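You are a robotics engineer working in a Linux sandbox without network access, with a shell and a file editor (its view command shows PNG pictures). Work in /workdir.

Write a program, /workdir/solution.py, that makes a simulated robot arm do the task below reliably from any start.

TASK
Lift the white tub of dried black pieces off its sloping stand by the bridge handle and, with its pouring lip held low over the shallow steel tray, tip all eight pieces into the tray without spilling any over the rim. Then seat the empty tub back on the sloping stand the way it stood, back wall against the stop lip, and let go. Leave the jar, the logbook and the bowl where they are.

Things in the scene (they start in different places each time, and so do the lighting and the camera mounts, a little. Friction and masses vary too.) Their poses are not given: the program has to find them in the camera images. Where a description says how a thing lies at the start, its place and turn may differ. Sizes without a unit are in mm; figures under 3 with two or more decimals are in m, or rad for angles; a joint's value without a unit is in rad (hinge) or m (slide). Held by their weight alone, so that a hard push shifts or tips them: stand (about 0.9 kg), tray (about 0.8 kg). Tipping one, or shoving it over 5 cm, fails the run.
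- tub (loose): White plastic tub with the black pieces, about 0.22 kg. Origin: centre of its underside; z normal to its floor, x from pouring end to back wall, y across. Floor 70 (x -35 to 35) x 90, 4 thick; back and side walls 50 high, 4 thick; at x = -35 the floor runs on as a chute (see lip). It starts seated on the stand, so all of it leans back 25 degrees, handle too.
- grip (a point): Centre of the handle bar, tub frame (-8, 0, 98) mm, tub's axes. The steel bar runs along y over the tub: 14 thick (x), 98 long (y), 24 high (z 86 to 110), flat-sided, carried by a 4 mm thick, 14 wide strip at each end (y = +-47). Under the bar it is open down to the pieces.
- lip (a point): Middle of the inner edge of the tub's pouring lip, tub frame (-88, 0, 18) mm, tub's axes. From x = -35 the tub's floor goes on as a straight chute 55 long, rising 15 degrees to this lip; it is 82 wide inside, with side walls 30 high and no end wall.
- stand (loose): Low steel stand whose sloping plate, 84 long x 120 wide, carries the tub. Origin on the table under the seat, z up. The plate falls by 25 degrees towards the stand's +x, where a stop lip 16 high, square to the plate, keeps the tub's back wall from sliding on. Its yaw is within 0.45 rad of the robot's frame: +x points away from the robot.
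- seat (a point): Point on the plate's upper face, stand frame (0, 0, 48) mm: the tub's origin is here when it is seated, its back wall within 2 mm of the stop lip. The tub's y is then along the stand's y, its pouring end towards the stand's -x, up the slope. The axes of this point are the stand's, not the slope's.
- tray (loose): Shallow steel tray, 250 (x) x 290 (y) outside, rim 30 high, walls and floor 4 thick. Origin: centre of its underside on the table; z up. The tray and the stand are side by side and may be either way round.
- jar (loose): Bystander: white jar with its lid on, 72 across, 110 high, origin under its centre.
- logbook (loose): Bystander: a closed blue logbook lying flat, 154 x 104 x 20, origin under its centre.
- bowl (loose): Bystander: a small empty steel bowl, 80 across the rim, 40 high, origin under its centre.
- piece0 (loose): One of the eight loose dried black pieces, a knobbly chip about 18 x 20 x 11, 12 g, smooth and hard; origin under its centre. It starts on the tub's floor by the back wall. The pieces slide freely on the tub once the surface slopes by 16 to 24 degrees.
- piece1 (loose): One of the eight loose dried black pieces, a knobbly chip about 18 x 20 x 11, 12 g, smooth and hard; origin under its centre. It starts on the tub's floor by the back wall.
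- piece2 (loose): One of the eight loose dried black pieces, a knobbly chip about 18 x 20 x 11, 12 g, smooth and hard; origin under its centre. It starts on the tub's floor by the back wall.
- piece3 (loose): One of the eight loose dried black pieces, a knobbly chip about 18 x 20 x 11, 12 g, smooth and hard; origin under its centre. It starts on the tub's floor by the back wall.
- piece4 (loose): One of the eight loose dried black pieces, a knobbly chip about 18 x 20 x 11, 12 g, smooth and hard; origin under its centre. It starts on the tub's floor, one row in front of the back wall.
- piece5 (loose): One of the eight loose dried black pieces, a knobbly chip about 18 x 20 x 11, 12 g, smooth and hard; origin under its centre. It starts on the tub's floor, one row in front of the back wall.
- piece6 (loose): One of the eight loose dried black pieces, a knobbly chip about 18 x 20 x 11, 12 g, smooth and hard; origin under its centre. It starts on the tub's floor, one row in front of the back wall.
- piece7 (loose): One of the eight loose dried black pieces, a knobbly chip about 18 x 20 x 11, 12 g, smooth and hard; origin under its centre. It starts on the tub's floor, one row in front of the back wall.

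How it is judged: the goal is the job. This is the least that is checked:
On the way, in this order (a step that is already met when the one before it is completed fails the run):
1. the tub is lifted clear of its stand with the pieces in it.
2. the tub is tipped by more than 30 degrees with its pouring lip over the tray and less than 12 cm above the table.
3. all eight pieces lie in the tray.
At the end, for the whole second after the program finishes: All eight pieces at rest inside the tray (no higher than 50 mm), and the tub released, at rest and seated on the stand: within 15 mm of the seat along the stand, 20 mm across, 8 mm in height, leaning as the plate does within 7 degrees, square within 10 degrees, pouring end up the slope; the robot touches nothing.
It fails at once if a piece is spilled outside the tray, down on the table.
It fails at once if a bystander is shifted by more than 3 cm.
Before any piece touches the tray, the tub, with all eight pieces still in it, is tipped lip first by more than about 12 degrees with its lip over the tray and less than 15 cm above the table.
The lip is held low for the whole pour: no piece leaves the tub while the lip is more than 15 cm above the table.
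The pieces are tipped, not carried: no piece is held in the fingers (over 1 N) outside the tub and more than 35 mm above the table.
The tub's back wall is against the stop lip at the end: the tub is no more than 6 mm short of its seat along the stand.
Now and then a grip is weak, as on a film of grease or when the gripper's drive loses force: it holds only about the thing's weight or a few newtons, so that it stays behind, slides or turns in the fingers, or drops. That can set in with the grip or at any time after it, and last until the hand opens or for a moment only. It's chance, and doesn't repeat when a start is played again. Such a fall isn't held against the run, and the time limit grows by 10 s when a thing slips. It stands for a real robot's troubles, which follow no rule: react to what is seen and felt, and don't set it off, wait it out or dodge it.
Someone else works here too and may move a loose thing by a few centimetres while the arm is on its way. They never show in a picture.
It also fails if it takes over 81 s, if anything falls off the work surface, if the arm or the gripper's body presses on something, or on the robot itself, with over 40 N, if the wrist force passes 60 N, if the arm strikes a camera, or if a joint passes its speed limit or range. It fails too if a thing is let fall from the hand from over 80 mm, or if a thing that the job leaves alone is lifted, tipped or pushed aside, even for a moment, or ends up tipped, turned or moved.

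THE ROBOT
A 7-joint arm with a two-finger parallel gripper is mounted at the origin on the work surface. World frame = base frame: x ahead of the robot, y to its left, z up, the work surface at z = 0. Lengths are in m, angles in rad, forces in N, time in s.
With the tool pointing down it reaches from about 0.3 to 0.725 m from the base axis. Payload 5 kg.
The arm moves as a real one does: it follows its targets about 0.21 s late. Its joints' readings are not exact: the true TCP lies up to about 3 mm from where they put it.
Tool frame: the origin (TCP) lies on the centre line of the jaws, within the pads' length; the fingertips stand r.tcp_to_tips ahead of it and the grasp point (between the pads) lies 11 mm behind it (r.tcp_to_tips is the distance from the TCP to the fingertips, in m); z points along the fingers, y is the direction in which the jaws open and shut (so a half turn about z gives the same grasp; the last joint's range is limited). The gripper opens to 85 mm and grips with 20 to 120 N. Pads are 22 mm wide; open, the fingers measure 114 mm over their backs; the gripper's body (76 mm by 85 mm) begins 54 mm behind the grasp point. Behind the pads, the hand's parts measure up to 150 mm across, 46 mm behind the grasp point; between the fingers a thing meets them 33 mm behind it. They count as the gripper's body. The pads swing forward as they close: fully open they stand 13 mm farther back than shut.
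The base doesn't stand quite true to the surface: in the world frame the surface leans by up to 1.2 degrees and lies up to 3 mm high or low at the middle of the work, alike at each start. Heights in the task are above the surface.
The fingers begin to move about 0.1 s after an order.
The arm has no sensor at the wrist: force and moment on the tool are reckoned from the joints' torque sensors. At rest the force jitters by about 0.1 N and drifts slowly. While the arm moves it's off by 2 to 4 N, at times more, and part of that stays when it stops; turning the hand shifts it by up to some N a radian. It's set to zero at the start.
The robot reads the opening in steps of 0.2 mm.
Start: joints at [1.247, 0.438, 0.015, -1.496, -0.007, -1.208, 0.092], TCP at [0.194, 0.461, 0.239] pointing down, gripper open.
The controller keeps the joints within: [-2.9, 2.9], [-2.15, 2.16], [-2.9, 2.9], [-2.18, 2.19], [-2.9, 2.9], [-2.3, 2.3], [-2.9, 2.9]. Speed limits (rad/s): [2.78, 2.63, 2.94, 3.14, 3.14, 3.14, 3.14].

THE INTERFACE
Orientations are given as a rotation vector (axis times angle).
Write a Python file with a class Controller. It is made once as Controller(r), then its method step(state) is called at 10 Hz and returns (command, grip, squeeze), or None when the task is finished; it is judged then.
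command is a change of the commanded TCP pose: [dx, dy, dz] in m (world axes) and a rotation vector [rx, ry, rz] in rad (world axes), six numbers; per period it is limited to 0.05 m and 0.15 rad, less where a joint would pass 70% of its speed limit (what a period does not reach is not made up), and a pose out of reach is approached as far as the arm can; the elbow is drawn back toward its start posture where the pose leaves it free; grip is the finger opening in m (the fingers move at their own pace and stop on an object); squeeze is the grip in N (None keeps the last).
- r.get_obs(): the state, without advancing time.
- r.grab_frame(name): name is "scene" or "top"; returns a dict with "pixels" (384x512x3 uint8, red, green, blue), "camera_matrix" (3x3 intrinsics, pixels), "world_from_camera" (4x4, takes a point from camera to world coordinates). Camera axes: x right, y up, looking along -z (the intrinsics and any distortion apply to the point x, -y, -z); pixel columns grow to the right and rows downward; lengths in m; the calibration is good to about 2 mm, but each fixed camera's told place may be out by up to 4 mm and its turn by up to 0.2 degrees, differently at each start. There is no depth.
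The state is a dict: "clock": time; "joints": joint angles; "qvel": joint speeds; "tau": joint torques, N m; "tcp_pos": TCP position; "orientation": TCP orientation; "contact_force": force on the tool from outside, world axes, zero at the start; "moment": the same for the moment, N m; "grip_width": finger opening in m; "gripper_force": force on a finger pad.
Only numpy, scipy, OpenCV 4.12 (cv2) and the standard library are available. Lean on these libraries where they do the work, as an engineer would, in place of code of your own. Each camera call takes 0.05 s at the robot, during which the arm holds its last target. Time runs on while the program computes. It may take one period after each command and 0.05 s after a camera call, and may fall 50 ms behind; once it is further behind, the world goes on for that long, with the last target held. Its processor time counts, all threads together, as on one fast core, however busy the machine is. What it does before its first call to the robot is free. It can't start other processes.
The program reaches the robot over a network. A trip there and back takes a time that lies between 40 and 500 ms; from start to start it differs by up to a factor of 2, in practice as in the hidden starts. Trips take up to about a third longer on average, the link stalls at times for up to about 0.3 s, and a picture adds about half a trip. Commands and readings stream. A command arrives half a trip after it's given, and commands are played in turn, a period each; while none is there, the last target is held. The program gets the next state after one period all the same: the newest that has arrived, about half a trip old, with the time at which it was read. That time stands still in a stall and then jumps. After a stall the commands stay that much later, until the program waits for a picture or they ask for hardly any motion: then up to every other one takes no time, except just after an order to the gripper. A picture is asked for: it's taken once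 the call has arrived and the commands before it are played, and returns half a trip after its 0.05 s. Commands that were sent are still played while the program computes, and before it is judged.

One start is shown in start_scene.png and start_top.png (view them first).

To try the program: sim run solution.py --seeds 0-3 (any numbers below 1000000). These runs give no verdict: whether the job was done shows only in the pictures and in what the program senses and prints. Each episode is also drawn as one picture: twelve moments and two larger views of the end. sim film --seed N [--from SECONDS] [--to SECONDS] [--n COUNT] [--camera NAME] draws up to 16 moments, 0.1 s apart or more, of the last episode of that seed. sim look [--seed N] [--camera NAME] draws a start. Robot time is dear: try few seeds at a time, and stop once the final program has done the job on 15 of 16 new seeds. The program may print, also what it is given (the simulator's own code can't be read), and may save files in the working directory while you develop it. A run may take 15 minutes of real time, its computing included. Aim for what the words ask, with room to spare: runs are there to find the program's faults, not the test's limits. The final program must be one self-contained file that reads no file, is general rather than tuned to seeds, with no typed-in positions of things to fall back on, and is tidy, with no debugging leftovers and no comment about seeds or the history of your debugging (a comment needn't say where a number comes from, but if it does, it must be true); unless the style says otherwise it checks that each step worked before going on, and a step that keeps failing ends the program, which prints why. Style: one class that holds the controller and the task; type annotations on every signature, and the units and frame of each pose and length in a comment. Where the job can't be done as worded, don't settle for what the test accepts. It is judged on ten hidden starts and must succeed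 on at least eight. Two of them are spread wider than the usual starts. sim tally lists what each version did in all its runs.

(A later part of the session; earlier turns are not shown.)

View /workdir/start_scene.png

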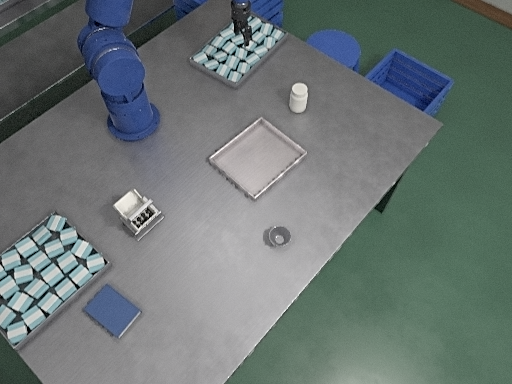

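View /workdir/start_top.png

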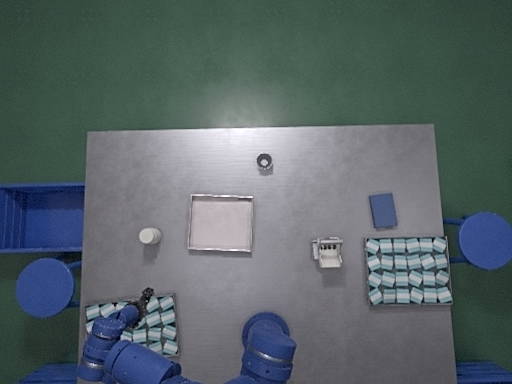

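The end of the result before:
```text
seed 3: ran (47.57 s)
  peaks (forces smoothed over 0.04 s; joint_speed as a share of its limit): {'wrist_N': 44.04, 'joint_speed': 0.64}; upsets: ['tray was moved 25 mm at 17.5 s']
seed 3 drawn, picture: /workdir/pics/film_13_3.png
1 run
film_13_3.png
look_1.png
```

View /workdir/pics/film_13_3.png

```bash
cd /workdir; python3 -c "import matplotlib; print(matplotlib.__version__)"; cat > dev/show.py <<'E'
import pickle,numpy as np,cv2
from scipy.spatial.transform import Rotation as Rot
np.set_printoptions(precision=2,suppress=True,linewidth=200)
log,pics=pickle.load(open('data/explore.pkl','rb'))
for i,(st,T,g,ph) in enumerate(log):
    if i%3==0 or ph in('close','seat','slide','w'):
        e=Rot.from_matrix(T[:3,:3]@Rot.from_rotvec(st['orientation']).as_matrix().T).as_rotvec()
        print(i,ph,round(st['clock'],2),((T[:3,3]-st['tcp_pos'])*1000).round(1),round(np.linalg.norm(e),3),'F',st['contact_force'].round(1),'M',st['moment'],round(st['grip_width']*1000,1),round(st['gripper_force'],1))
for k in (0,1):
    ims=[p[1][k]['pixels'][:,:,::-1] for p in pics]
    ims=[cv2.resize(i[40:296,100:356] if k==0 else i[100:356,140:396],(512,512),interpolation=cv2.INTER_CUBIC) for i in ims]
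    while len(ims)<12: ims.append(ims[0]*0)
    cv2.imwrite(f'/tmp/p{k}.png',np.vstack([np.hstack(ims[j*4:j*4+4]) for j in range(3)]))
E
python3 dev/show.py
```

View /tmp/p0.png

View /tmp/p1.png

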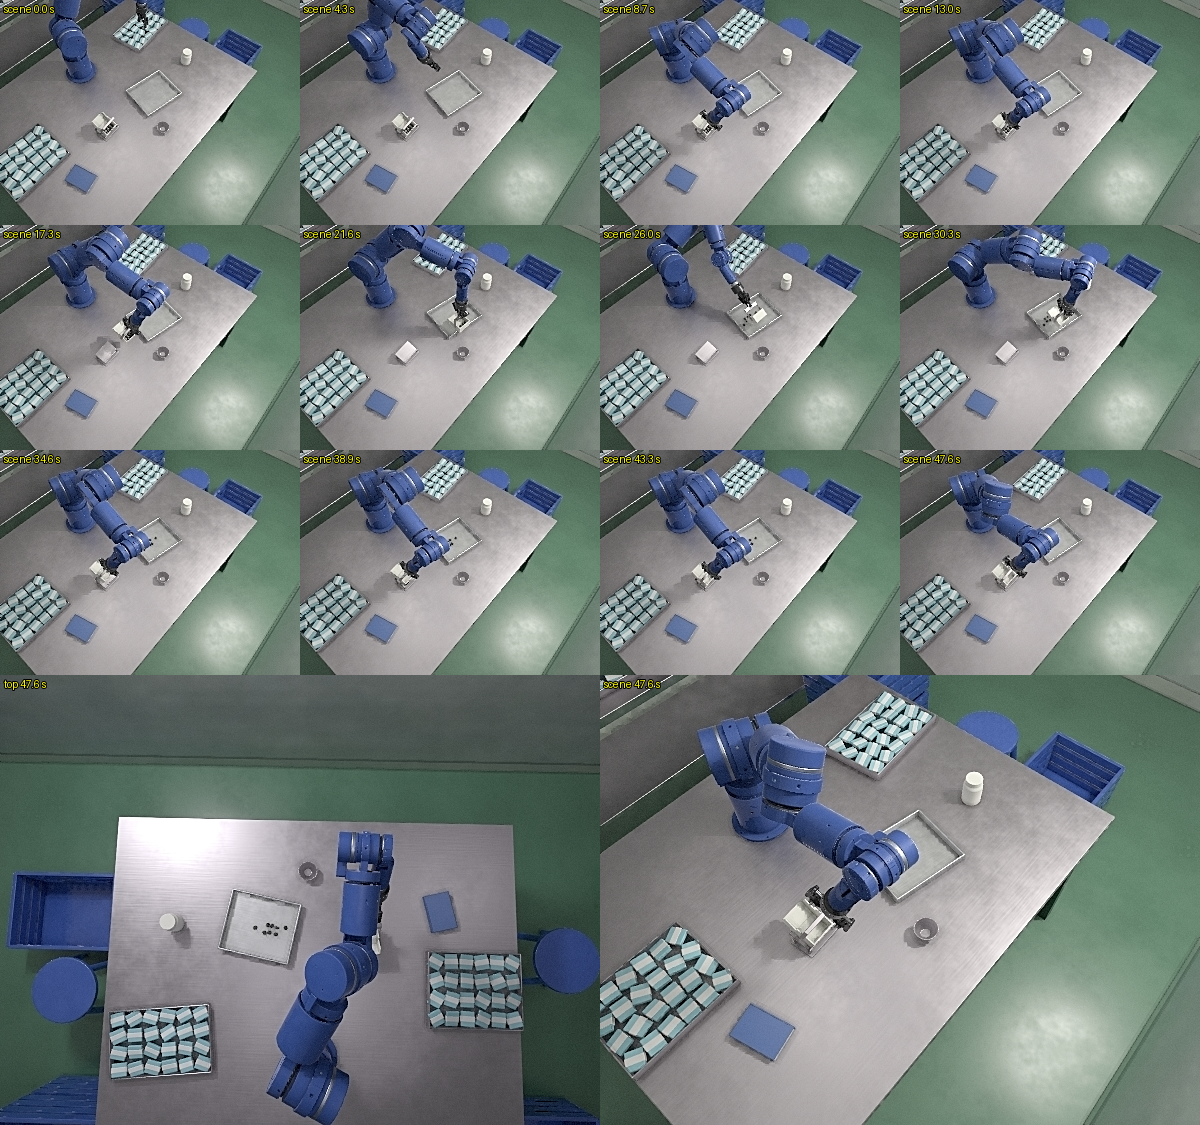

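```text
0 go 0.0 [0.  0.  6.1] 0.0 F [0. 0. 0.] M [-0.   -0.   -0.01] 85.5 0.0
3 go 0.65 [ 0.2  0.8 67.6] 0.002 F [-0.1 -0.6 -1.8] M [-0.06  0.02 -0.  ] 85.0 0.0
6 go 0.95 [ 1.4 -1.3 44.7] 0.002 F [ 0.3 -0.2 -1.8] M [-0.06  0.02 -0.01] 85.0 0.0
9 go 1.25 [ 12.6 -18.8   4.1] 0.023 F [-1.2 -0.5 -1.2] M [-0.09  0.12  0.03] 85.0 0.0
12 go 1.55 [ 31.5 -42.9  -0.9] 0.062 F [-1.2 -0.4 -1.9] M [-0.09  0.13  0.02] 85.0 0.0
15 go 1.85 [ 44.8 -62.6  -1.1] 0.096 F [ 0.8 -0.8 -1.6] M [-0.13 -0.01 -0.06] 85.0 0.0
18 go 2.15 [ 55.  -76.8  -1.3] 0.116 F [-0.3 -0.9 -0.7] M [-0.15  0.04 -0.02] 85.0 0.0
21 go 2.45 [ 59.  -82.2  -1.5] 0.124 F [-0.1 -0.1 -2.8] M [-0.24  0.07  0.  ] 85.0 0.0
24 go 2.75 [ 56.3 -78.5  -1.8] 0.118 F [ 0.2 -0.6 -1.5] M [-0.26  0.03 -0.02] 85.0 0.0
27 go 3.05 [ 47.4 -65.4  -3.3] 0.097 F [-0.9 -0.4 -0.6] M [-0.24  0.06  0.05] 85.0 0.0
30 go 3.35 [ 32.7 -43.1  -2.9] 0.075 F [-0.1 -0.1 -2.3] M [-0.37  0.05  0.  ] 85.0 0.0
33 go 3.65 [ 14.9 -15.3  -2.9] 0.043 F [-1.2 -1.4  0.2] M [-0.3   0.07  0.07] 85.0 0.0
36 go 3.95 [  7.6 -13.7  -7. ] 0.033 F [-0.3  0.9 -1.4] M [-0.31  0.01  0.03] 85.0 0.0
39 go 4.25 [ 17.3 -47.4 -16.8] 0.093 F [-0.4 -0.  -1.1] M [-0.33  0.02  0.01] 85.0 0.0
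42 go 4.55 [ 26.3 -72.6 -24.9] 0.143 F [-0.1  0.  -1. ] M [-0.29 -0.03 -0.  ] 85.0 0.0
45 go 4.85 [ 31.2 -86.5 -29.6] 0.171 F [-0.9 -0.6 -2.1] M [-0.32 -0.04  0.05] 85.0 0.0
48 go 5.15 [ 30.5 -84.7 -29.1] 0.168 F [-1.3 -1.  -2.3] M [-0.29 -0.09  0.08] 85.0 0.0
51 go 5.45 [ 24.2 -67.4 -23.3] 0.134 F [ 0.4 -1.7 -1.1] M [-0.21 -0.25  0.01] 85.0 0.0
54 go 5.75 [ 13.2 -37.4 -13.4] 0.075 F [-0.2 -1.  -1.8] M [-0.15 -0.28  0.03] 85.0 0.0
57 go 6.05 [ 2.1 -3.2 -2.1] 0.009 F [-0.5 -0.5 -0.5] M [-0.04 -0.27  0.04] 85.0 0.0
60 go 6.35 [ 0.9 -2.   8.7] 0.02 F [-1.2  0.  -2.9] M [-0.07 -0.29  0.06] 85.0 0.0
63 down 7.07 [-0.9 -0.4 -2.4] 0.002 F [-1.7 -1.1 -1.3] M [-0.09 -0.22  0.09] 85.0 0.0
66 down 7.32 [ -6.2  -0.1 -13. ] 0.003 F [-2.  -1.2 -2.2] M [-0.16 -0.21  0.09] 85.0 0.0
69 down 7.67 [-11.7  -2.1 -22.9] 0.004 F [ 0.4  0.5 -0. ] M [ 0.05 -0.31 -0.04] 85.0 0.0
72 down 7.97 [-14.4  -2.4 -28.7] 0.005 F [ 0.  -0.4 -2.2] M [-0.09 -0.34  0.01] 85.0 0.0
75 down 8.27 [-13.9  -2.3 -28.2] 0.004 F [ 0.8 -0.5 -0.9] M [-0.03 -0.36 -0.02] 85.0 0.0
78 down 8.57 [-10.1  -1.2 -21.5] 0.003 F [ 0.6  1.  -2.4] M [-0.   -0.36 -0.05] 85.0 0.0
81 down 8.87 [ -3.6   1.5 -10.1] 0.007 F [-1.2 -0.5 -2.6] M [-0.09 -0.27  0.05] 85.0 0.0
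84 down 9.17 [-0.8 -0.4 -2.4] 0.002 F [-1.4 -0.7 -1.6] M [-0.08 -0.24  0.07] 85.0 0.0
87 down 9.47 [ 0.2 -0.6 -2.1] 0.001 F [-1.8 -0.6 -1.8] M [-0.08 -0.22  0.08] 85.0 0.0
88 w 9.57 [ 0.8 -0.8 -2.3] 0.001 F [-0.3 -0.7 -1.5] M [-0.09 -0.3   0.02] 85.0 0.0
89 w 10.08 [ 0.1 -0.6 -0.5] 0.002 F [-0.8  0.1 -1.1] M [-0.01 -0.26  0.04] 85.0 0.0
90 w 10.18 [-0.  -0.5 -0.5] 0.002 F [-0.5 -0.2 -0.7] M [-0.02 -0.27  0.02] 85.0 0.0
91 w 10.28 [-0.  -0.4 -0.7] 0.002 F [-0.7 -1.1 -1.1] M [-0.09 -0.27  0.05] 73.9 0.0
92 w 10.38 [-0.1 -0.4 -1. ] 0.002 F [-1.3 -0.9 -1.9] M [-0.12 -0.26  0.07] 59.7 0.0
93 w 10.47 [ 0.  -0.4 -0.8] 0.001 F [-2.1 -1.1 -1.5] M [-0.11 -0.2   0.1 ] 46.0 0.0
94 w 10.58 [ 0.2 -0.6 -0.4] 0.002 F [-1.6  0.1 -1.6] M [-0.02 -0.23  0.05] 30.5 0.0
95 w 10.68 [ 0.1 -0.6 -0.3] 0.002 F [-1.3 -0.4 -2.3] M [-0.09 -0.27  0.05] 30.0 0.0
96 w 10.78 [-0.3 -0.5 -0.3] 0.002 F [-0.9 -0.7 -2. ] M [-0.09 -0.26  0.04] 30.0 0.0
97 w 10.88 [-0.3 -0.4 -0.5] 0.002 F [-1.  -0.6 -1.5] M [-0.06 -0.27  0.05] 30.0 0.0
98 w 10.98 [-0.2 -0.4 -0.5] 0.002 F [-1.  -0.4 -1.7] M [-0.05 -0.27  0.04] 30.0 0.0
99 w 11.08 [-0.1 -0.4 -0.5] 0.002 F [-0.7 -0.5 -1.7] M [-0.08 -0.28  0.03] 30.0 0.0
100 close 11.18 [-0.1 -0.4 -0.5] 0.002 F [-0.7 -0.4 -1.5] M [-0.06 -0.28  0.04] 30.0 0.0
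101 close 11.28 [-0.1 -0.5 -0.5] 0.002 F [-0.9 -0.6 -2. ] M [-0.09 -0.28  0.04] 30.0 0.0
102 close 11.38 [-0.  -0.5 -0.5] 0.002 F [-0.9 -0.5 -1.9] M [-0.09 -0.29  0.04] 30.0 0.0
103 close 11.48 [-0.  -0.5 -0.6] 0.002 F [-1.3 -0.5 -2.4] M [-0.08 -0.27  0.05] 18.0 0.0
104 close 11.58 [-0.2 -0.6 -0.4] 0.002 F [ 0.9 -0.7 -2.9] M [-0.11 -0.73  0.08] 12.5 62.6
105 close 11.68 [-0.2 -0.6 -0.4] 0.002 F [ 0.2 -0.6 -3.9] M [-0.08 -0.72  0.08] 12.5 62.5
106 close 11.78 [-0.2 -0.5 -0.5] 0.002 F [ 0.  -0.5 -3.8] M [-0.04 -0.74  0.06] 12.5 62.4
107 close 11.88 [-0.1 -0.5 -0.5] 0.002 F [ 0.1 -0.3 -4.1] M [-0.03 -0.76  0.05] 12.5 62.4
108 close 11.98 [-0.1 -0.5 -0.5] 0.002 F [ 0.3 -0.2 -4.3] M [-0.03 -0.76  0.02] 12.5 62.3
109 close 12.07 [-0.  -0.5 -0.5] 0.002 F [ 0.1 -0.3 -4.4] M [-0.04 -0.76  0.04] 12.5 62.3
110 close 12.18 [-0.  -0.5 -0.5] 0.002 F [ 0.1 -0.1 -4.5] M [-0.04 -0.77  0.03] 12.5 62.3
111 close 12.28 [ 0.  -0.5 -0.5] 0.002 F [ 0.1 -0.2 -4.7] M [-0.04 -0.78  0.01] 12.5 62.3
112 close 12.38 [ 0.  -0.5 -0.5] 0.002 F [-0.1 -0.4 -4.7] M [-0.05 -0.76  0.04] 12.5 62.3
113 close 12.48 [ 0.1 -0.5 -0.5] 0.002 F [-0.3 -0.4 -5.1] M [-0.06 -0.75  0.04] 12.5 62.2
114 close 12.58 [ 0.1 -0.5 -0.6] 0.002 F [-0.3 -0.2 -5.3] M [-0.05 -0.75  0.03] 12.5 62.2
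117 lift 13.29 [-1.4 -0.4  7.2] 0.002 F [-1.2  0.2 -6.1] M [-0.02 -0.63  0.03] 12.5 62.1
120 lift 13.59 [-4.5 -0.4 26.1] 0.003 F [ 0.3 -0.7 -7.5] M [-0.16 -0.85  0.03] 12.5 62.1
123 lift 13.88 [-4.4 -0.6 32.5] 0.003 F [-0.7 -0.3 -4.8] M [-0.01 -0.63  0.04] 12.5 62.0
126 lift 14.19 [-3.8 -0.4 23.7] 0.002 F [ 0.5 -1.5 -4.7] M [-0.08 -0.72  0.02] 12.5 62.0
129 lift 14.49 [-1.5 -0.4  8.2] 0.002 F [-1.8  1.  -6.3] M [-0.   -0.6   0.04] 12.5 62.1
132 lift 14.79 [-0.4 -0.8  0.5] 0.002 F [-1.6 -0.9 -6.2] M [-0.12 -0.61  0.08] 12.5 62.1
135 lift 15.09 [ 0.1 -0.3 -0.4] 0.002 F [-1.9 -1.1 -6.4] M [-0.12 -0.58  0.11] 12.5 62.1
138 lift 15.39 [-0.1 -0.4 -0.6] 0.002 F [-1.1 -1.  -5.3] M [-0.07 -0.63  0.06] 12.5 62.1
141 carry 16.1 [ 3.9 12.6 -1.6] 0.008 F [ 0.1 -1.3 -5.1] M [-0.09 -0.7   0.02] 12.5 62.1
144 carry 16.4 [13.1 42.3 -3.6] 0.029 F [-0.7 -1.2 -4.7] M [-0.09 -0.64  0.06] 12.5 62.1
147 carry 16.7 [22.1 70.1 -6. ] 0.047 F [ 0.4 -2.  -5.4] M [-0.17 -0.68  0.04] 12.5 62.1
150 carry 17.0 [28.4 91.  -7.6] 0.057 F [-0.1 -1.1 -5. ] M [-0.11 -0.62  0.03] 12.5 62.1
153 carry 17.3 [32.7 97.5 -8.7] 0.065 F [-1.8 -0.3 -5.7] M [-0.07 -0.48  0.06] 12.5 62.1
156 carry 17.6 [ 28.1  90.  -12.5] 0.053 F [-0.9 -1.8 -5. ] M [-0.18 -0.44  0.05] 12.5 62.1
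159 carry 17.9 [19.1 66.4 -9.7] 0.035 F [-0.6 -1.5 -4.9] M [-0.12 -0.39  0.01] 12.5 62.1
162 carry 18.2 [ 9.9 36.5 -8. ] 0.018 F [ 0.1 -0.8 -5.5] M [-0.16 -0.42 -0.01] 12.5 62.1
165 carry 18.5 [ 1.5  7.5 -5.4] 0.008 F [ 0.4 -2.3 -5. ] M [-0.26 -0.41 -0.01] 12.5 62.1
168 carry 18.8 [ 0.3 -0.2 -0.7] 0.002 F [-0.1  0.2 -5.6] M [-0.11 -0.39 -0.  ] 12.5 62.0
171 carry 19.1 [-0.1 -2.9 -0.4] 0.004 F [-0.3 -0.5 -5.2] M [-0.14 -0.37  0.01] 12.5 62.1
174 tip 19.81 [-2.3  0.1 -6.8] 0.047 F [ 0.1  0.2 -5.1] M [-0.09 -0.42  0.02] 12.5 62.1
177 tip 20.11 [ -7.7  -4.1 -15.3] 0.127 F [ 0.1 -1.3 -6.1] M [-0.21 -0.38  0.  ] 12.5 62.0
180 tip 20.41 [ -9.9   2.2 -18.4] 0.131 F [ 0.3  0.1 -6.1] M [-0.13 -0.24  0.01] 12.5 62.0
183 tip 20.71 [-3.4  1.9 -8.3] 0.055 F [-1.  -0.8 -4.4] M [-0.08  0.    0.02] 12.5 62.0
186 tip 21.01 [ 0.  1. -2.] 0.008 F [ 0.5  0.1 -5.6] M [-0.06 -0.   -0.03] 12.5 62.0
189 tip 21.72 [-2.8 -0.2 -0.8] 0.035 F [ 0.  -1.3 -4.1] M [-0.11  0.02 -0.02] 12.5 62.0
192 tip 22.02 [-11.8  -0.2  -0.1] 0.126 F [ 0.7  0.2 -5.6] M [-0.05 -0.03  0.  ] 12.5 62.0
195 tip 22.32 [-12.6   0.5  -2.4] 0.143 F [-0.7  0.4 -5.1] M [-0.03  0.22  0.05] 12.5 62.0
198 tip 22.62 [-12.7  -0.5  -3.5] 0.146 F [-0.1 -1.5 -5.7] M [-0.15  0.38 -0.03] 12.5 62.0
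201 tip 22.92 [-13.6   0.2   3.9] 0.145 F [ 0.2 -0.2 -4.9] M [-0.02  0.48 -0.  ] 12.5 62.0
204 tip 23.22 [-14.2   0.6   5.3] 0.145 F [ 1.5 -0.  -5.6] M [-0.01  0.59 -0.05] 12.5 62.0
207 tip 23.52 [-16.   -0.6  -1.4] 0.14 F [-1.2 -0.2 -4.7] M [-0.02  0.81  0.05] 12.5 62.0
210 tip 23.82 [-15.7  -0.5  -1.2] 0.143 F [-0.5 -0.  -3.9] M [0.   0.83 0.03] 12.5 61.8
213 tip 24.12 [-15.4  -0.8  -1.9] 0.146 F [-0.5  0.6 -4.7] M [0.01 0.99 0.06] 12.5 61.9
216 tip 24.42 [-11.6  -1.4  -2.8] 0.112 F [-0.5 -0.4 -4.5] M [0.   1.08 0.02] 12.5 61.9
219 tip 24.72 [-0.7 -2.3 -0.9] 0.022 F [-1.7 -0.8 -5. ] M [0.01 1.26 0.  ] 12.5 61.9
222 tip 25.02 [-0.8  1.5 -4.7] 0.005 F [-0.5  1.  -3.2] M [0.07 1.08 0.08] 12.5 61.9
225 tip 25.32 [ 0.6  0.3 -0.3] 0.005 F [-0.5 -1.7 -4.1] M [ 0.01  1.16 -0.07] 12.5 61.9
228 untip 25.62 [-0.5 -0.7 -1.4] 0.004 F [-0.3 -1.3 -4.6] M [-0.02  1.19 -0.06] 12.5 61.9
231 untip 26.33 [17.4 -1.8 11. ] 0.155 F [-1.1  0.6 -3.8] M [0.09 1.13 0.11] 12.5 61.9
234 untip 26.62 [24.5 -3.  14.6] 0.209 F [-0.4 -0.1 -3.5] M [0.05 1.02 0.02] 12.5 62.0
237 untip 26.93 [24.  -3.7 10.9] 0.21 F [-0.4 -0.4 -3.9] M [ 0.02  0.89 -0.  ] 12.5 61.9
240 untip 27.23 [23.1 -4.2  6.8] 0.211 F [-1.2 -0.6 -3.7] M [-0.01  0.74  0.02] 12.5 61.8
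243 untip 27.53 [20.9 -4.3  1.8] 0.213 F [-1.7  0.7 -5.4] M [-0.    0.67  0.08] 12.5 61.8
246 untip 27.83 [16.9 -5.1 -8.9] 0.224 F [ 0.5 -1.8 -3.3] M [-0.12  0.26 -0.06] 12.5 61.8
249 untip 28.13 [ 5.9 -4.3 -3.7] 0.114 F [-0.9  0.1 -3.9] M [-0.08  0.19  0.05] 12.5 61.8
252 untip 28.43 [ 8.  -2.6  6. ] 0.135 F [ 0.   0.1 -4.8] M [-0.08 -0.01  0.  ] 12.5 61.8
255 untip 28.73 [ 7.5 -3.9  4.1] 0.14 F [-0.3 -1.2 -5.5] M [-0.21 -0.11 -0.01] 12.5 61.8
258 untip 29.03 [ 0.7 -3.2 -4. ] 0.064 F [-0.  -0.3 -3.9] M [-0.11 -0.25 -0.  ] 12.5 61.8
261 untip 29.33 [-2.1 -4.4 -4.5] 0.022 F [-1.5 -1.1 -4.2] M [-0.15 -0.25  0.06] 12.5 61.8
264 back 30.07 [-0.5 -5.4 -1. ] 0.003 F [-0.1 -0.7 -3. ] M [-0.12 -0.35  0.02] 12.5 61.8
267 back 30.38 [ -9.9 -33.2   1. ] 0.021 F [ 0.9 -0.3 -4.9] M [-0.13 -0.42 -0.04] 12.5 61.8
270 back 30.68 [-19.5 -66.2   0.5] 0.04 F [-1.   0.3 -3.8] M [-0.04 -0.31  0.04] 12.5 61.8
273 back 30.98 [-26.7 -86.7   0.1] 0.055 F [-1.2  1.3 -3.7] M [ 0.03 -0.32  0.03] 12.5 61.8
276 back 31.27 [-30.1 -96.   -0. ] 0.062 F [-0.8 -0.2 -5.3] M [-0.13 -0.4   0.03] 12.5 61.8
279 back 31.57 [-29.  -94.8   0.2] 0.061 F [-0.6 -1.5 -3.4] M [-0.1  -0.42  0.02] 12.5 61.8
282 back 31.88 [-25.1 -78.3   0.5] 0.053 F [-0.4 -0.4 -5. ] M [-0.12 -0.5   0.03] 12.5 61.8
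285 back 32.17 [-20.3 -51.2  -1.3] 0.047 F [-0.4  0.3 -4.4] M [-0.03 -0.52  0.01] 12.5 61.8
288 back 32.48 [ -5.6 -17.2  -1.6] 0.015 F [-1.2 -0.8 -4.5] M [-0.09 -0.51  0.06] 12.5 61.8
291 back 32.77 [-0.8 -2.6 -0.1] 0.003 F [-0.1 -0.9 -3.6] M [-0.06 -0.57  0.02] 12.5 61.8
294 back 33.08 [-0.3 -0.9 -0.7] 0.001 F [ 0.2  1.2 -3.3] M [ 0.08 -0.59 -0.03] 12.5 61.8
297 hover 33.77 [ 0.6  0.6 -4.6] 0.001 F [-0.7 -0.1 -5.1] M [-0.06 -0.58  0.03] 12.5 61.8
300 hover 34.08 [  3.1   0.2 -21.2] 0.003 F [ 0.4  0.4 -4.9] M [-0.02 -0.64 -0.04] 12.5 61.8
303 hover 34.38 [  3.6   1.  -29.4] 0.003 F [-1.3  0.4 -4.1] M [ 0.   -0.52  0.02] 12.5 61.8
306 hover 34.67 [  2.7  -0.1 -21.5] 0.002 F [-1.  -1.5 -5.7] M [-0.17 -0.57  0.07] 12.5 61.8
309 hover 34.98 [ 0.7 -0.5 -5.5] 0.002 F [-0.8 -1.8 -5. ] M [-0.16 -0.57  0.06] 12.5 61.8
312 hover 35.27 [-0.  -0.4 -1.1] 0.002 F [-1.2 -0.5 -4.2] M [-0.04 -0.52  0.06] 12.5 61.8
315 hover 35.58 [-0.  -0.5 -0.6] 0.002 F [-0.8 -0.6 -3.6] M [-0.03 -0.54  0.04] 12.5 61.8
316 seat 35.67 [ 0.  -0.5 -0.5] 0.002 F [-0.5 -1.  -3.3] M [-0.04 -0.56  0.04] 12.5 61.8
317 seat 35.77 [-0.1 -0.6 -0.9] 0.002 F [ 0.  -1.1 -3.2] M [-0.04 -0.56  0.02] 12.5 61.8
318 seat 35.88 [-0.3 -0.6 -1.3] 0.002 F [ 0.1 -1.  -3.2] M [-0.03 -0.59  0.02] 12.5 61.8
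319 seat 35.98 [-0.4 -0.6 -1.7] 0.002 F [-0.1 -0.9 -3.3] M [-0.04 -0.56  0.02] 12.5 61.8
320 seat 36.08 [-0.8 -0.6 -2.1] 0.002 F [-0.2 -0.9 -3.8] M [-0.05 -0.58  0.02] 12.5 61.8
321 seat 36.17 [-1.2 -0.5 -2.4] 0.002 F [-0.9 -0.5 -3.8] M [-0.03 -0.53  0.05] 12.5 61.8
322 seat 36.27 [-1.4 -0.4 -2.5] 0.003 F [-1.5 -0.5 -3.9] M [-0.04 -0.5   0.06] 12.5 61.8
323 seat 36.37 [-1.  -0.5 -2.3] 0.002 F [-1.4  0.3 -3.6] M [ 0.02 -0.49  0.05] 12.5 61.8
324 seat 36.48 [-0.9 -0.5 -2.2] 0.002 F [-1.2  0.6 -3.7] M [ 0.05 -0.51  0.03] 12.5 61.8
325 seat 36.58 [-0.9 -0.6 -2.2] 0.002 F [-0.1  0.1 -4. ] M [ 0.01 -0.59 -0.01] 12.5 61.8
326 seat 36.67 [-0.9 -0.5 -2.1] 0.002 F [-0.3 -0.2 -3.5] M [-0.01 -0.57  0.01] 12.5 61.8
327 seat 36.77 [-0.9 -0.6 -2.1] 0.002 F [-0.3 -1.  -4.2] M [-0.08 -0.59  0.02] 12.5 61.8
328 seat 36.88 [-0.8 -0.6 -2. ] 0.002 F [-0.9 -1.1 -4.3] M [-0.1  -0.54  0.05] 12.5 61.8
329 seat 36.98 [-0.8 -0.5 -2. ] 0.002 F [-0.4 -0.7 -3.9] M [-0.06 -0.56  0.02] 12.5 61.8
330 seat 37.08 [-0.8 -0.6 -1.9] 0.002 F [ 0.4  0.3 -3.6] M [ 0.03 -0.61 -0.03] 12.5 61.8
331 seat 37.17 [-0.8 -0.6 -1.9] 0.002 F [ 1.1 -0.1 -3.8] M [-0.01 -0.66 -0.04] 12.5 61.8
332 seat 37.27 [-0.8 -0.6 -1.9] 0.002 F [ 0.1 -0.3 -2.9] M [ 0.   -0.57  0.01] 12.5 61.8
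333 seat 37.38 [-0.7 -0.6 -1.8] 0.002 F [-0.  -0.2 -2.9] M [ 0.02 -0.58  0.  ] 12.5 61.8
334 seat 37.48 [-0.7 -0.6 -1.8] 0.002 F [ 0.9 -0.5 -3.4] M [-0.01 -0.64 -0.03] 12.5 61.8
335 seat 37.58 [-0.7 -0.6 -1.7] 0.002 F [ 0.7  0.2 -3.7] M [ 0.02 -0.63 -0.04] 12.5 61.8
336 seat 37.67 [-0.7 -0.6 -1.7] 0.002 F [ 0.5 -0.8 -4.3] M [-0.07 -0.63  0.  ] 12.5 61.8
337 seat 37.77 [-0.7 -0.6 -1.6] 0.002 F [-0.6 -0.7 -4.5] M [-0.08 -0.58  0.03] 12.5 61.8
338 seat 37.88 [-0.7 -0.5 -1.7] 0.002 F [ 0.8 -1.   1.5] M [-0.03 -0.46  0.03] 12.5 62.7
339 seat 37.98 [-0.8 -0.3 -2. ] 0.002 F [ 1.9  1.6 11. ] M [ 0.33 -0.15 -0.09] 12.5 64.0
340 seat 38.08 [-0.7 -0.1 -1.9] 0.001 F [ 4.   2.2 21.2] M [ 0.46  0.16 -0.13] 12.5 65.4
341 seat 38.17 [-0.6  0.  -1.8] 0.001 F [ 5.8  1.3 29.7] M [ 0.36  0.53 -0.12] 12.5 66.4
342 seat 38.27 [-0.4  0.3 -1.6] 0.002 F [ 7.5  0.4 35.8] M [ 0.27  0.76 -0.13] 12.5 67.4
343 seat 38.38 [-0.2  0.5 -1.5] 0.002 F [ 8.7  1.  37.2] M [ 0.3   0.78 -0.17] 12.5 67.6
344 seat 38.48 [-0.1  0.6 -1.4] 0.002 F [ 8.5  0.5 38.1] M [ 0.28  0.83 -0.14] 12.5 67.7
345 seat 38.58 [-0.1  0.6 -1.4] 0.002 F [ 8.5  0.7 38. ] M [ 0.31  0.83 -0.16] 12.5 67.7
346 seat 38.67 [-0.1  0.7 -1.3] 0.002 F [ 8.8 -1.8 38.7] M [-0.1   0.88  0.05] 12.5 67.7
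347 seat 38.77 [-0.1  0.7 -1.3] 0.002 F [ 9.8  0.1 39.8] M [ 0.17  0.78 -0.06] 12.5 67.9
348 unload 38.88 [0.5 0.7 0. ] 0.002 F [ 9.9  0.1 40.3] M [ 0.17  0.79 -0.07] 12.5 68.0
351 unload 39.17 [0.5 0.7 0. ] 0.002 F [10.7  0.6 41.2] M [ 0.27  0.73 -0.1 ] 12.5 68.1
354 unload 39.48 [0.5 0.7 0. ] 0.002 F [10.6  0.9 41. ] M [ 0.24  0.72 -0.15] 12.5 68.2
357 slide 39.77 [0.5 0.7 0. ] 0.002 F [10.7  0.9 41.2] M [ 0.24  0.72 -0.17] 12.5 68.2
358 slide 39.88 [ 1.   0.7 -0.2] 0.002 F [10.6  0.9 41.1] M [ 0.25  0.73 -0.16] 12.5 68.2
359 slide 39.98 [ 1.4  0.8 -0.4] 0.002 F [10.6  0.9 41.1] M [ 0.25  0.73 -0.16] 12.5 68.2
360 slide 40.08 [ 1.9  0.8 -0.6] 0.002 F [10.6  1.  41.1] M [ 0.24  0.74 -0.16] 12.5 68.2
361 slide 40.17 [ 2.3  0.9 -0.8] 0.002 F [10.6  0.9 41.1] M [ 0.25  0.74 -0.16] 12.5 68.2
362 slide 40.27 [ 2.7  0.8 -1. ] 0.002 F [ 8.  -6.5 35.1] M [-0.85  0.64  0.37] 12.5 67.1
363 slide 40.38 [ 2.9  0.7 -1.2] 0.002 F [ 3.7 -2.6 15. ] M [-0.23 -0.04  0.11] 12.5 64.6
364 slide 40.48 [ 3.1  0.7 -1.5] 0.001 F [ 1.3 -0.7  1.6] M [ 0.23 -0.56 -0.06] 12.5 62.7
365 slide 40.58 [ 2.9  0.8 -2. ] 0.002 F [-0.8 -1.  -4.6] M [-0.1  -0.55  0.05] 12.5 61.8
366 slide 40.67 [ 1.6  1.3 -2.3] 0.006 F [-1.5 -0.6 -4.2] M [-0.05 -0.5   0.07] 12.5 61.8
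367 slide 40.77 [ 1.8  1.5 -2.1] 0.004 F [-2.9  0.1 -3.8] M [ 0.01 -0.39  0.1 ] 12.5 61.8
368 slide 40.88 [ 2.5  1.4 -1.6] 0.003 F [-1.3 -0.4 -1.1] M [-0.01 -0.46  0.07] 12.5 62.1
369 slide 40.98 [ 2.2  0.5 -1.3] 0.002 F [ 0.1 -1.5 -2.7] M [-0.14 -0.57  0.06] 12.5 62.1
370 slide 41.08 [ 1.8 -0.8 -1.1] 0.004 F [-1.1 -0.1 -2.8] M [-0.01 -0.52  0.04] 12.5 61.9
371 slide 41.17 [ 1.7 -1.4 -1. ] 0.005 F [-0.7 -1.4 -3.9] M [-0.11 -0.54  0.06] 12.5 61.9
372 slide 41.27 [ 1.8 -0.8 -1.2] 0.003 F [-0.8 -0.7 -4.2] M [-0.06 -0.57  0.05] 12.5 61.9
373 slide 41.38 [ 1.9 -0.6 -1.3] 0.003 F [ 0.4 -0.1 -4.8] M [-0.05 -0.64 -0.01] 12.5 61.9
374 slide 41.48 [ 1.9 -0.5 -1.3] 0.002 F [-0.2 -0.5 -4.6] M [-0.06 -0.59  0.01] 12.5 61.8
375 slide 41.58 [ 1.9 -0.4 -1.4] 0.002 F [ 0.1 -0.  -5.1] M [-0.07 -0.62 -0.01] 12.5 61.8
376 slide 41.67 [ 1.9 -0.4 -1.4] 0.002 F [-1.3 -0.4 -4.3] M [-0.02 -0.52  0.06] 12.5 61.8
377 slide 41.77 [ 1.9 -0.3 -1.4] 0.002 F [-1.6 -0.6 -4.3] M [-0.06 -0.5   0.06] 12.5 61.8
378 slide 41.88 [ 2.1 -0.3 -1.5] 0.002 F [-2.2 -0.8 -1.7] M [-0.04 -0.1   0.  ] 12.5 62.0
379 slide 41.98 [ 2.3 -0.2 -1.6] 0.002 F [-3.2 -1.1 -0. ] M [-0.03  0.19  0.02] 12.5 62.1
380 slide 42.08 [ 1.9 -0.1 -1.6] 0.002 F [-3.4 -2.1  1.4] M [-0.13  0.57  0.06] 12.5 62.4
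381 slide 42.17 [ 1.6 -0.1 -1.5] 0.002 F [-4.6 -1.8  5.5] M [-0.06  1.11  0.06] 12.5 62.8
382 slide 42.27 [ 1.2 -0.1 -1.5] 0.002 F [-5.2 -1.5  6.3] M [-0.08  1.35  0.05] 12.5 63.0
383 slide 42.38 [ 1.  -0.1 -1.5] 0.002 F [-4.7 -0.1  8.7] M [ 0.01  1.58 -0.04] 12.5 63.3
384 slide 42.48 [ 0.9 -0.  -1.5] 0.002 F [-5.1  0.2  8.9] M [ 0.02  1.67 -0.04] 12.5 63.4
385 slide 42.58 [ 0.8 -0.1 -1.5] 0.002 F [-4.7  0.4  8.7] M [ 0.04  1.61 -0.06] 12.5 63.3
386 slide 42.67 [ 0.8 -0.  -1.5] 0.002 F [-4.8  0.5  8.6] M [ 0.04  1.59 -0.06] 12.5 63.3
387 slide 42.77 [ 0.8 -0.  -1.5] 0.002 F [-4.9  0.5  8.6] M [ 0.03  1.6  -0.06] 12.5 63.3
390 open 43.08 [ 0.7 -0.  -1.5] 0.002 F [-4.9  0.3  8.4] M [ 0.    1.59 -0.04] 12.5 63.3
393 open 43.38 [ 0.5 -0.4 -1.3] 0.002 F [-1.3  0.  -0.7] M [-0.   -0.22  0.04] 49.5 0.0
396 open 43.67 [ 0.7 -0.5 -0.4] 0.004 F [-1.7 -0.6 -1.6] M [-0.08 -0.22  0.08] 85.0 0.0
399 open 43.98 [ 0.8 -0.5 -0.4] 0.004 F [-2.1 -0.5 -1.5] M [-0.07 -0.19  0.09] 85.0 0.0
402 open 44.27 [ 6.1  0.1 13.7] 0.002 F [-2.1 -0.6 -1.3] M [-0.06 -0.18  0.09] 85.0 0.0
405 open 44.58 [17.   0.6 43. ] 0.006 F [-1.5 -0.4 -3.1] M [-0.12 -0.27  0.04] 85.0 0.0
408 open 44.88 [22.2  1.4 54.1] 0.004 F [-1.7 -1.7 -2.2] M [-0.16 -0.23  0.1 ] 85.0 0.0
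411 open 45.17 [14.5  3.6 36. ] 0.01 F [ 0.2 -0.2 -1.4] M [-0.04 -0.33 -0.01] 85.0 0.0
414 open 45.48 [ 4.2 -4.6 23.9] 0.016 F [ 0.   0.2 -1.4] M [-0.02 -0.33 -0.01] 85.0 0.0
Traceback (most recent call last):
  File "<string>", line 1, in <module>
    import matplotlib; print(matplotlib.__version__)
    ^^^^^^^^^^^^^^^^^
ModuleNotFoundError: No module named 'matplotlib'
```

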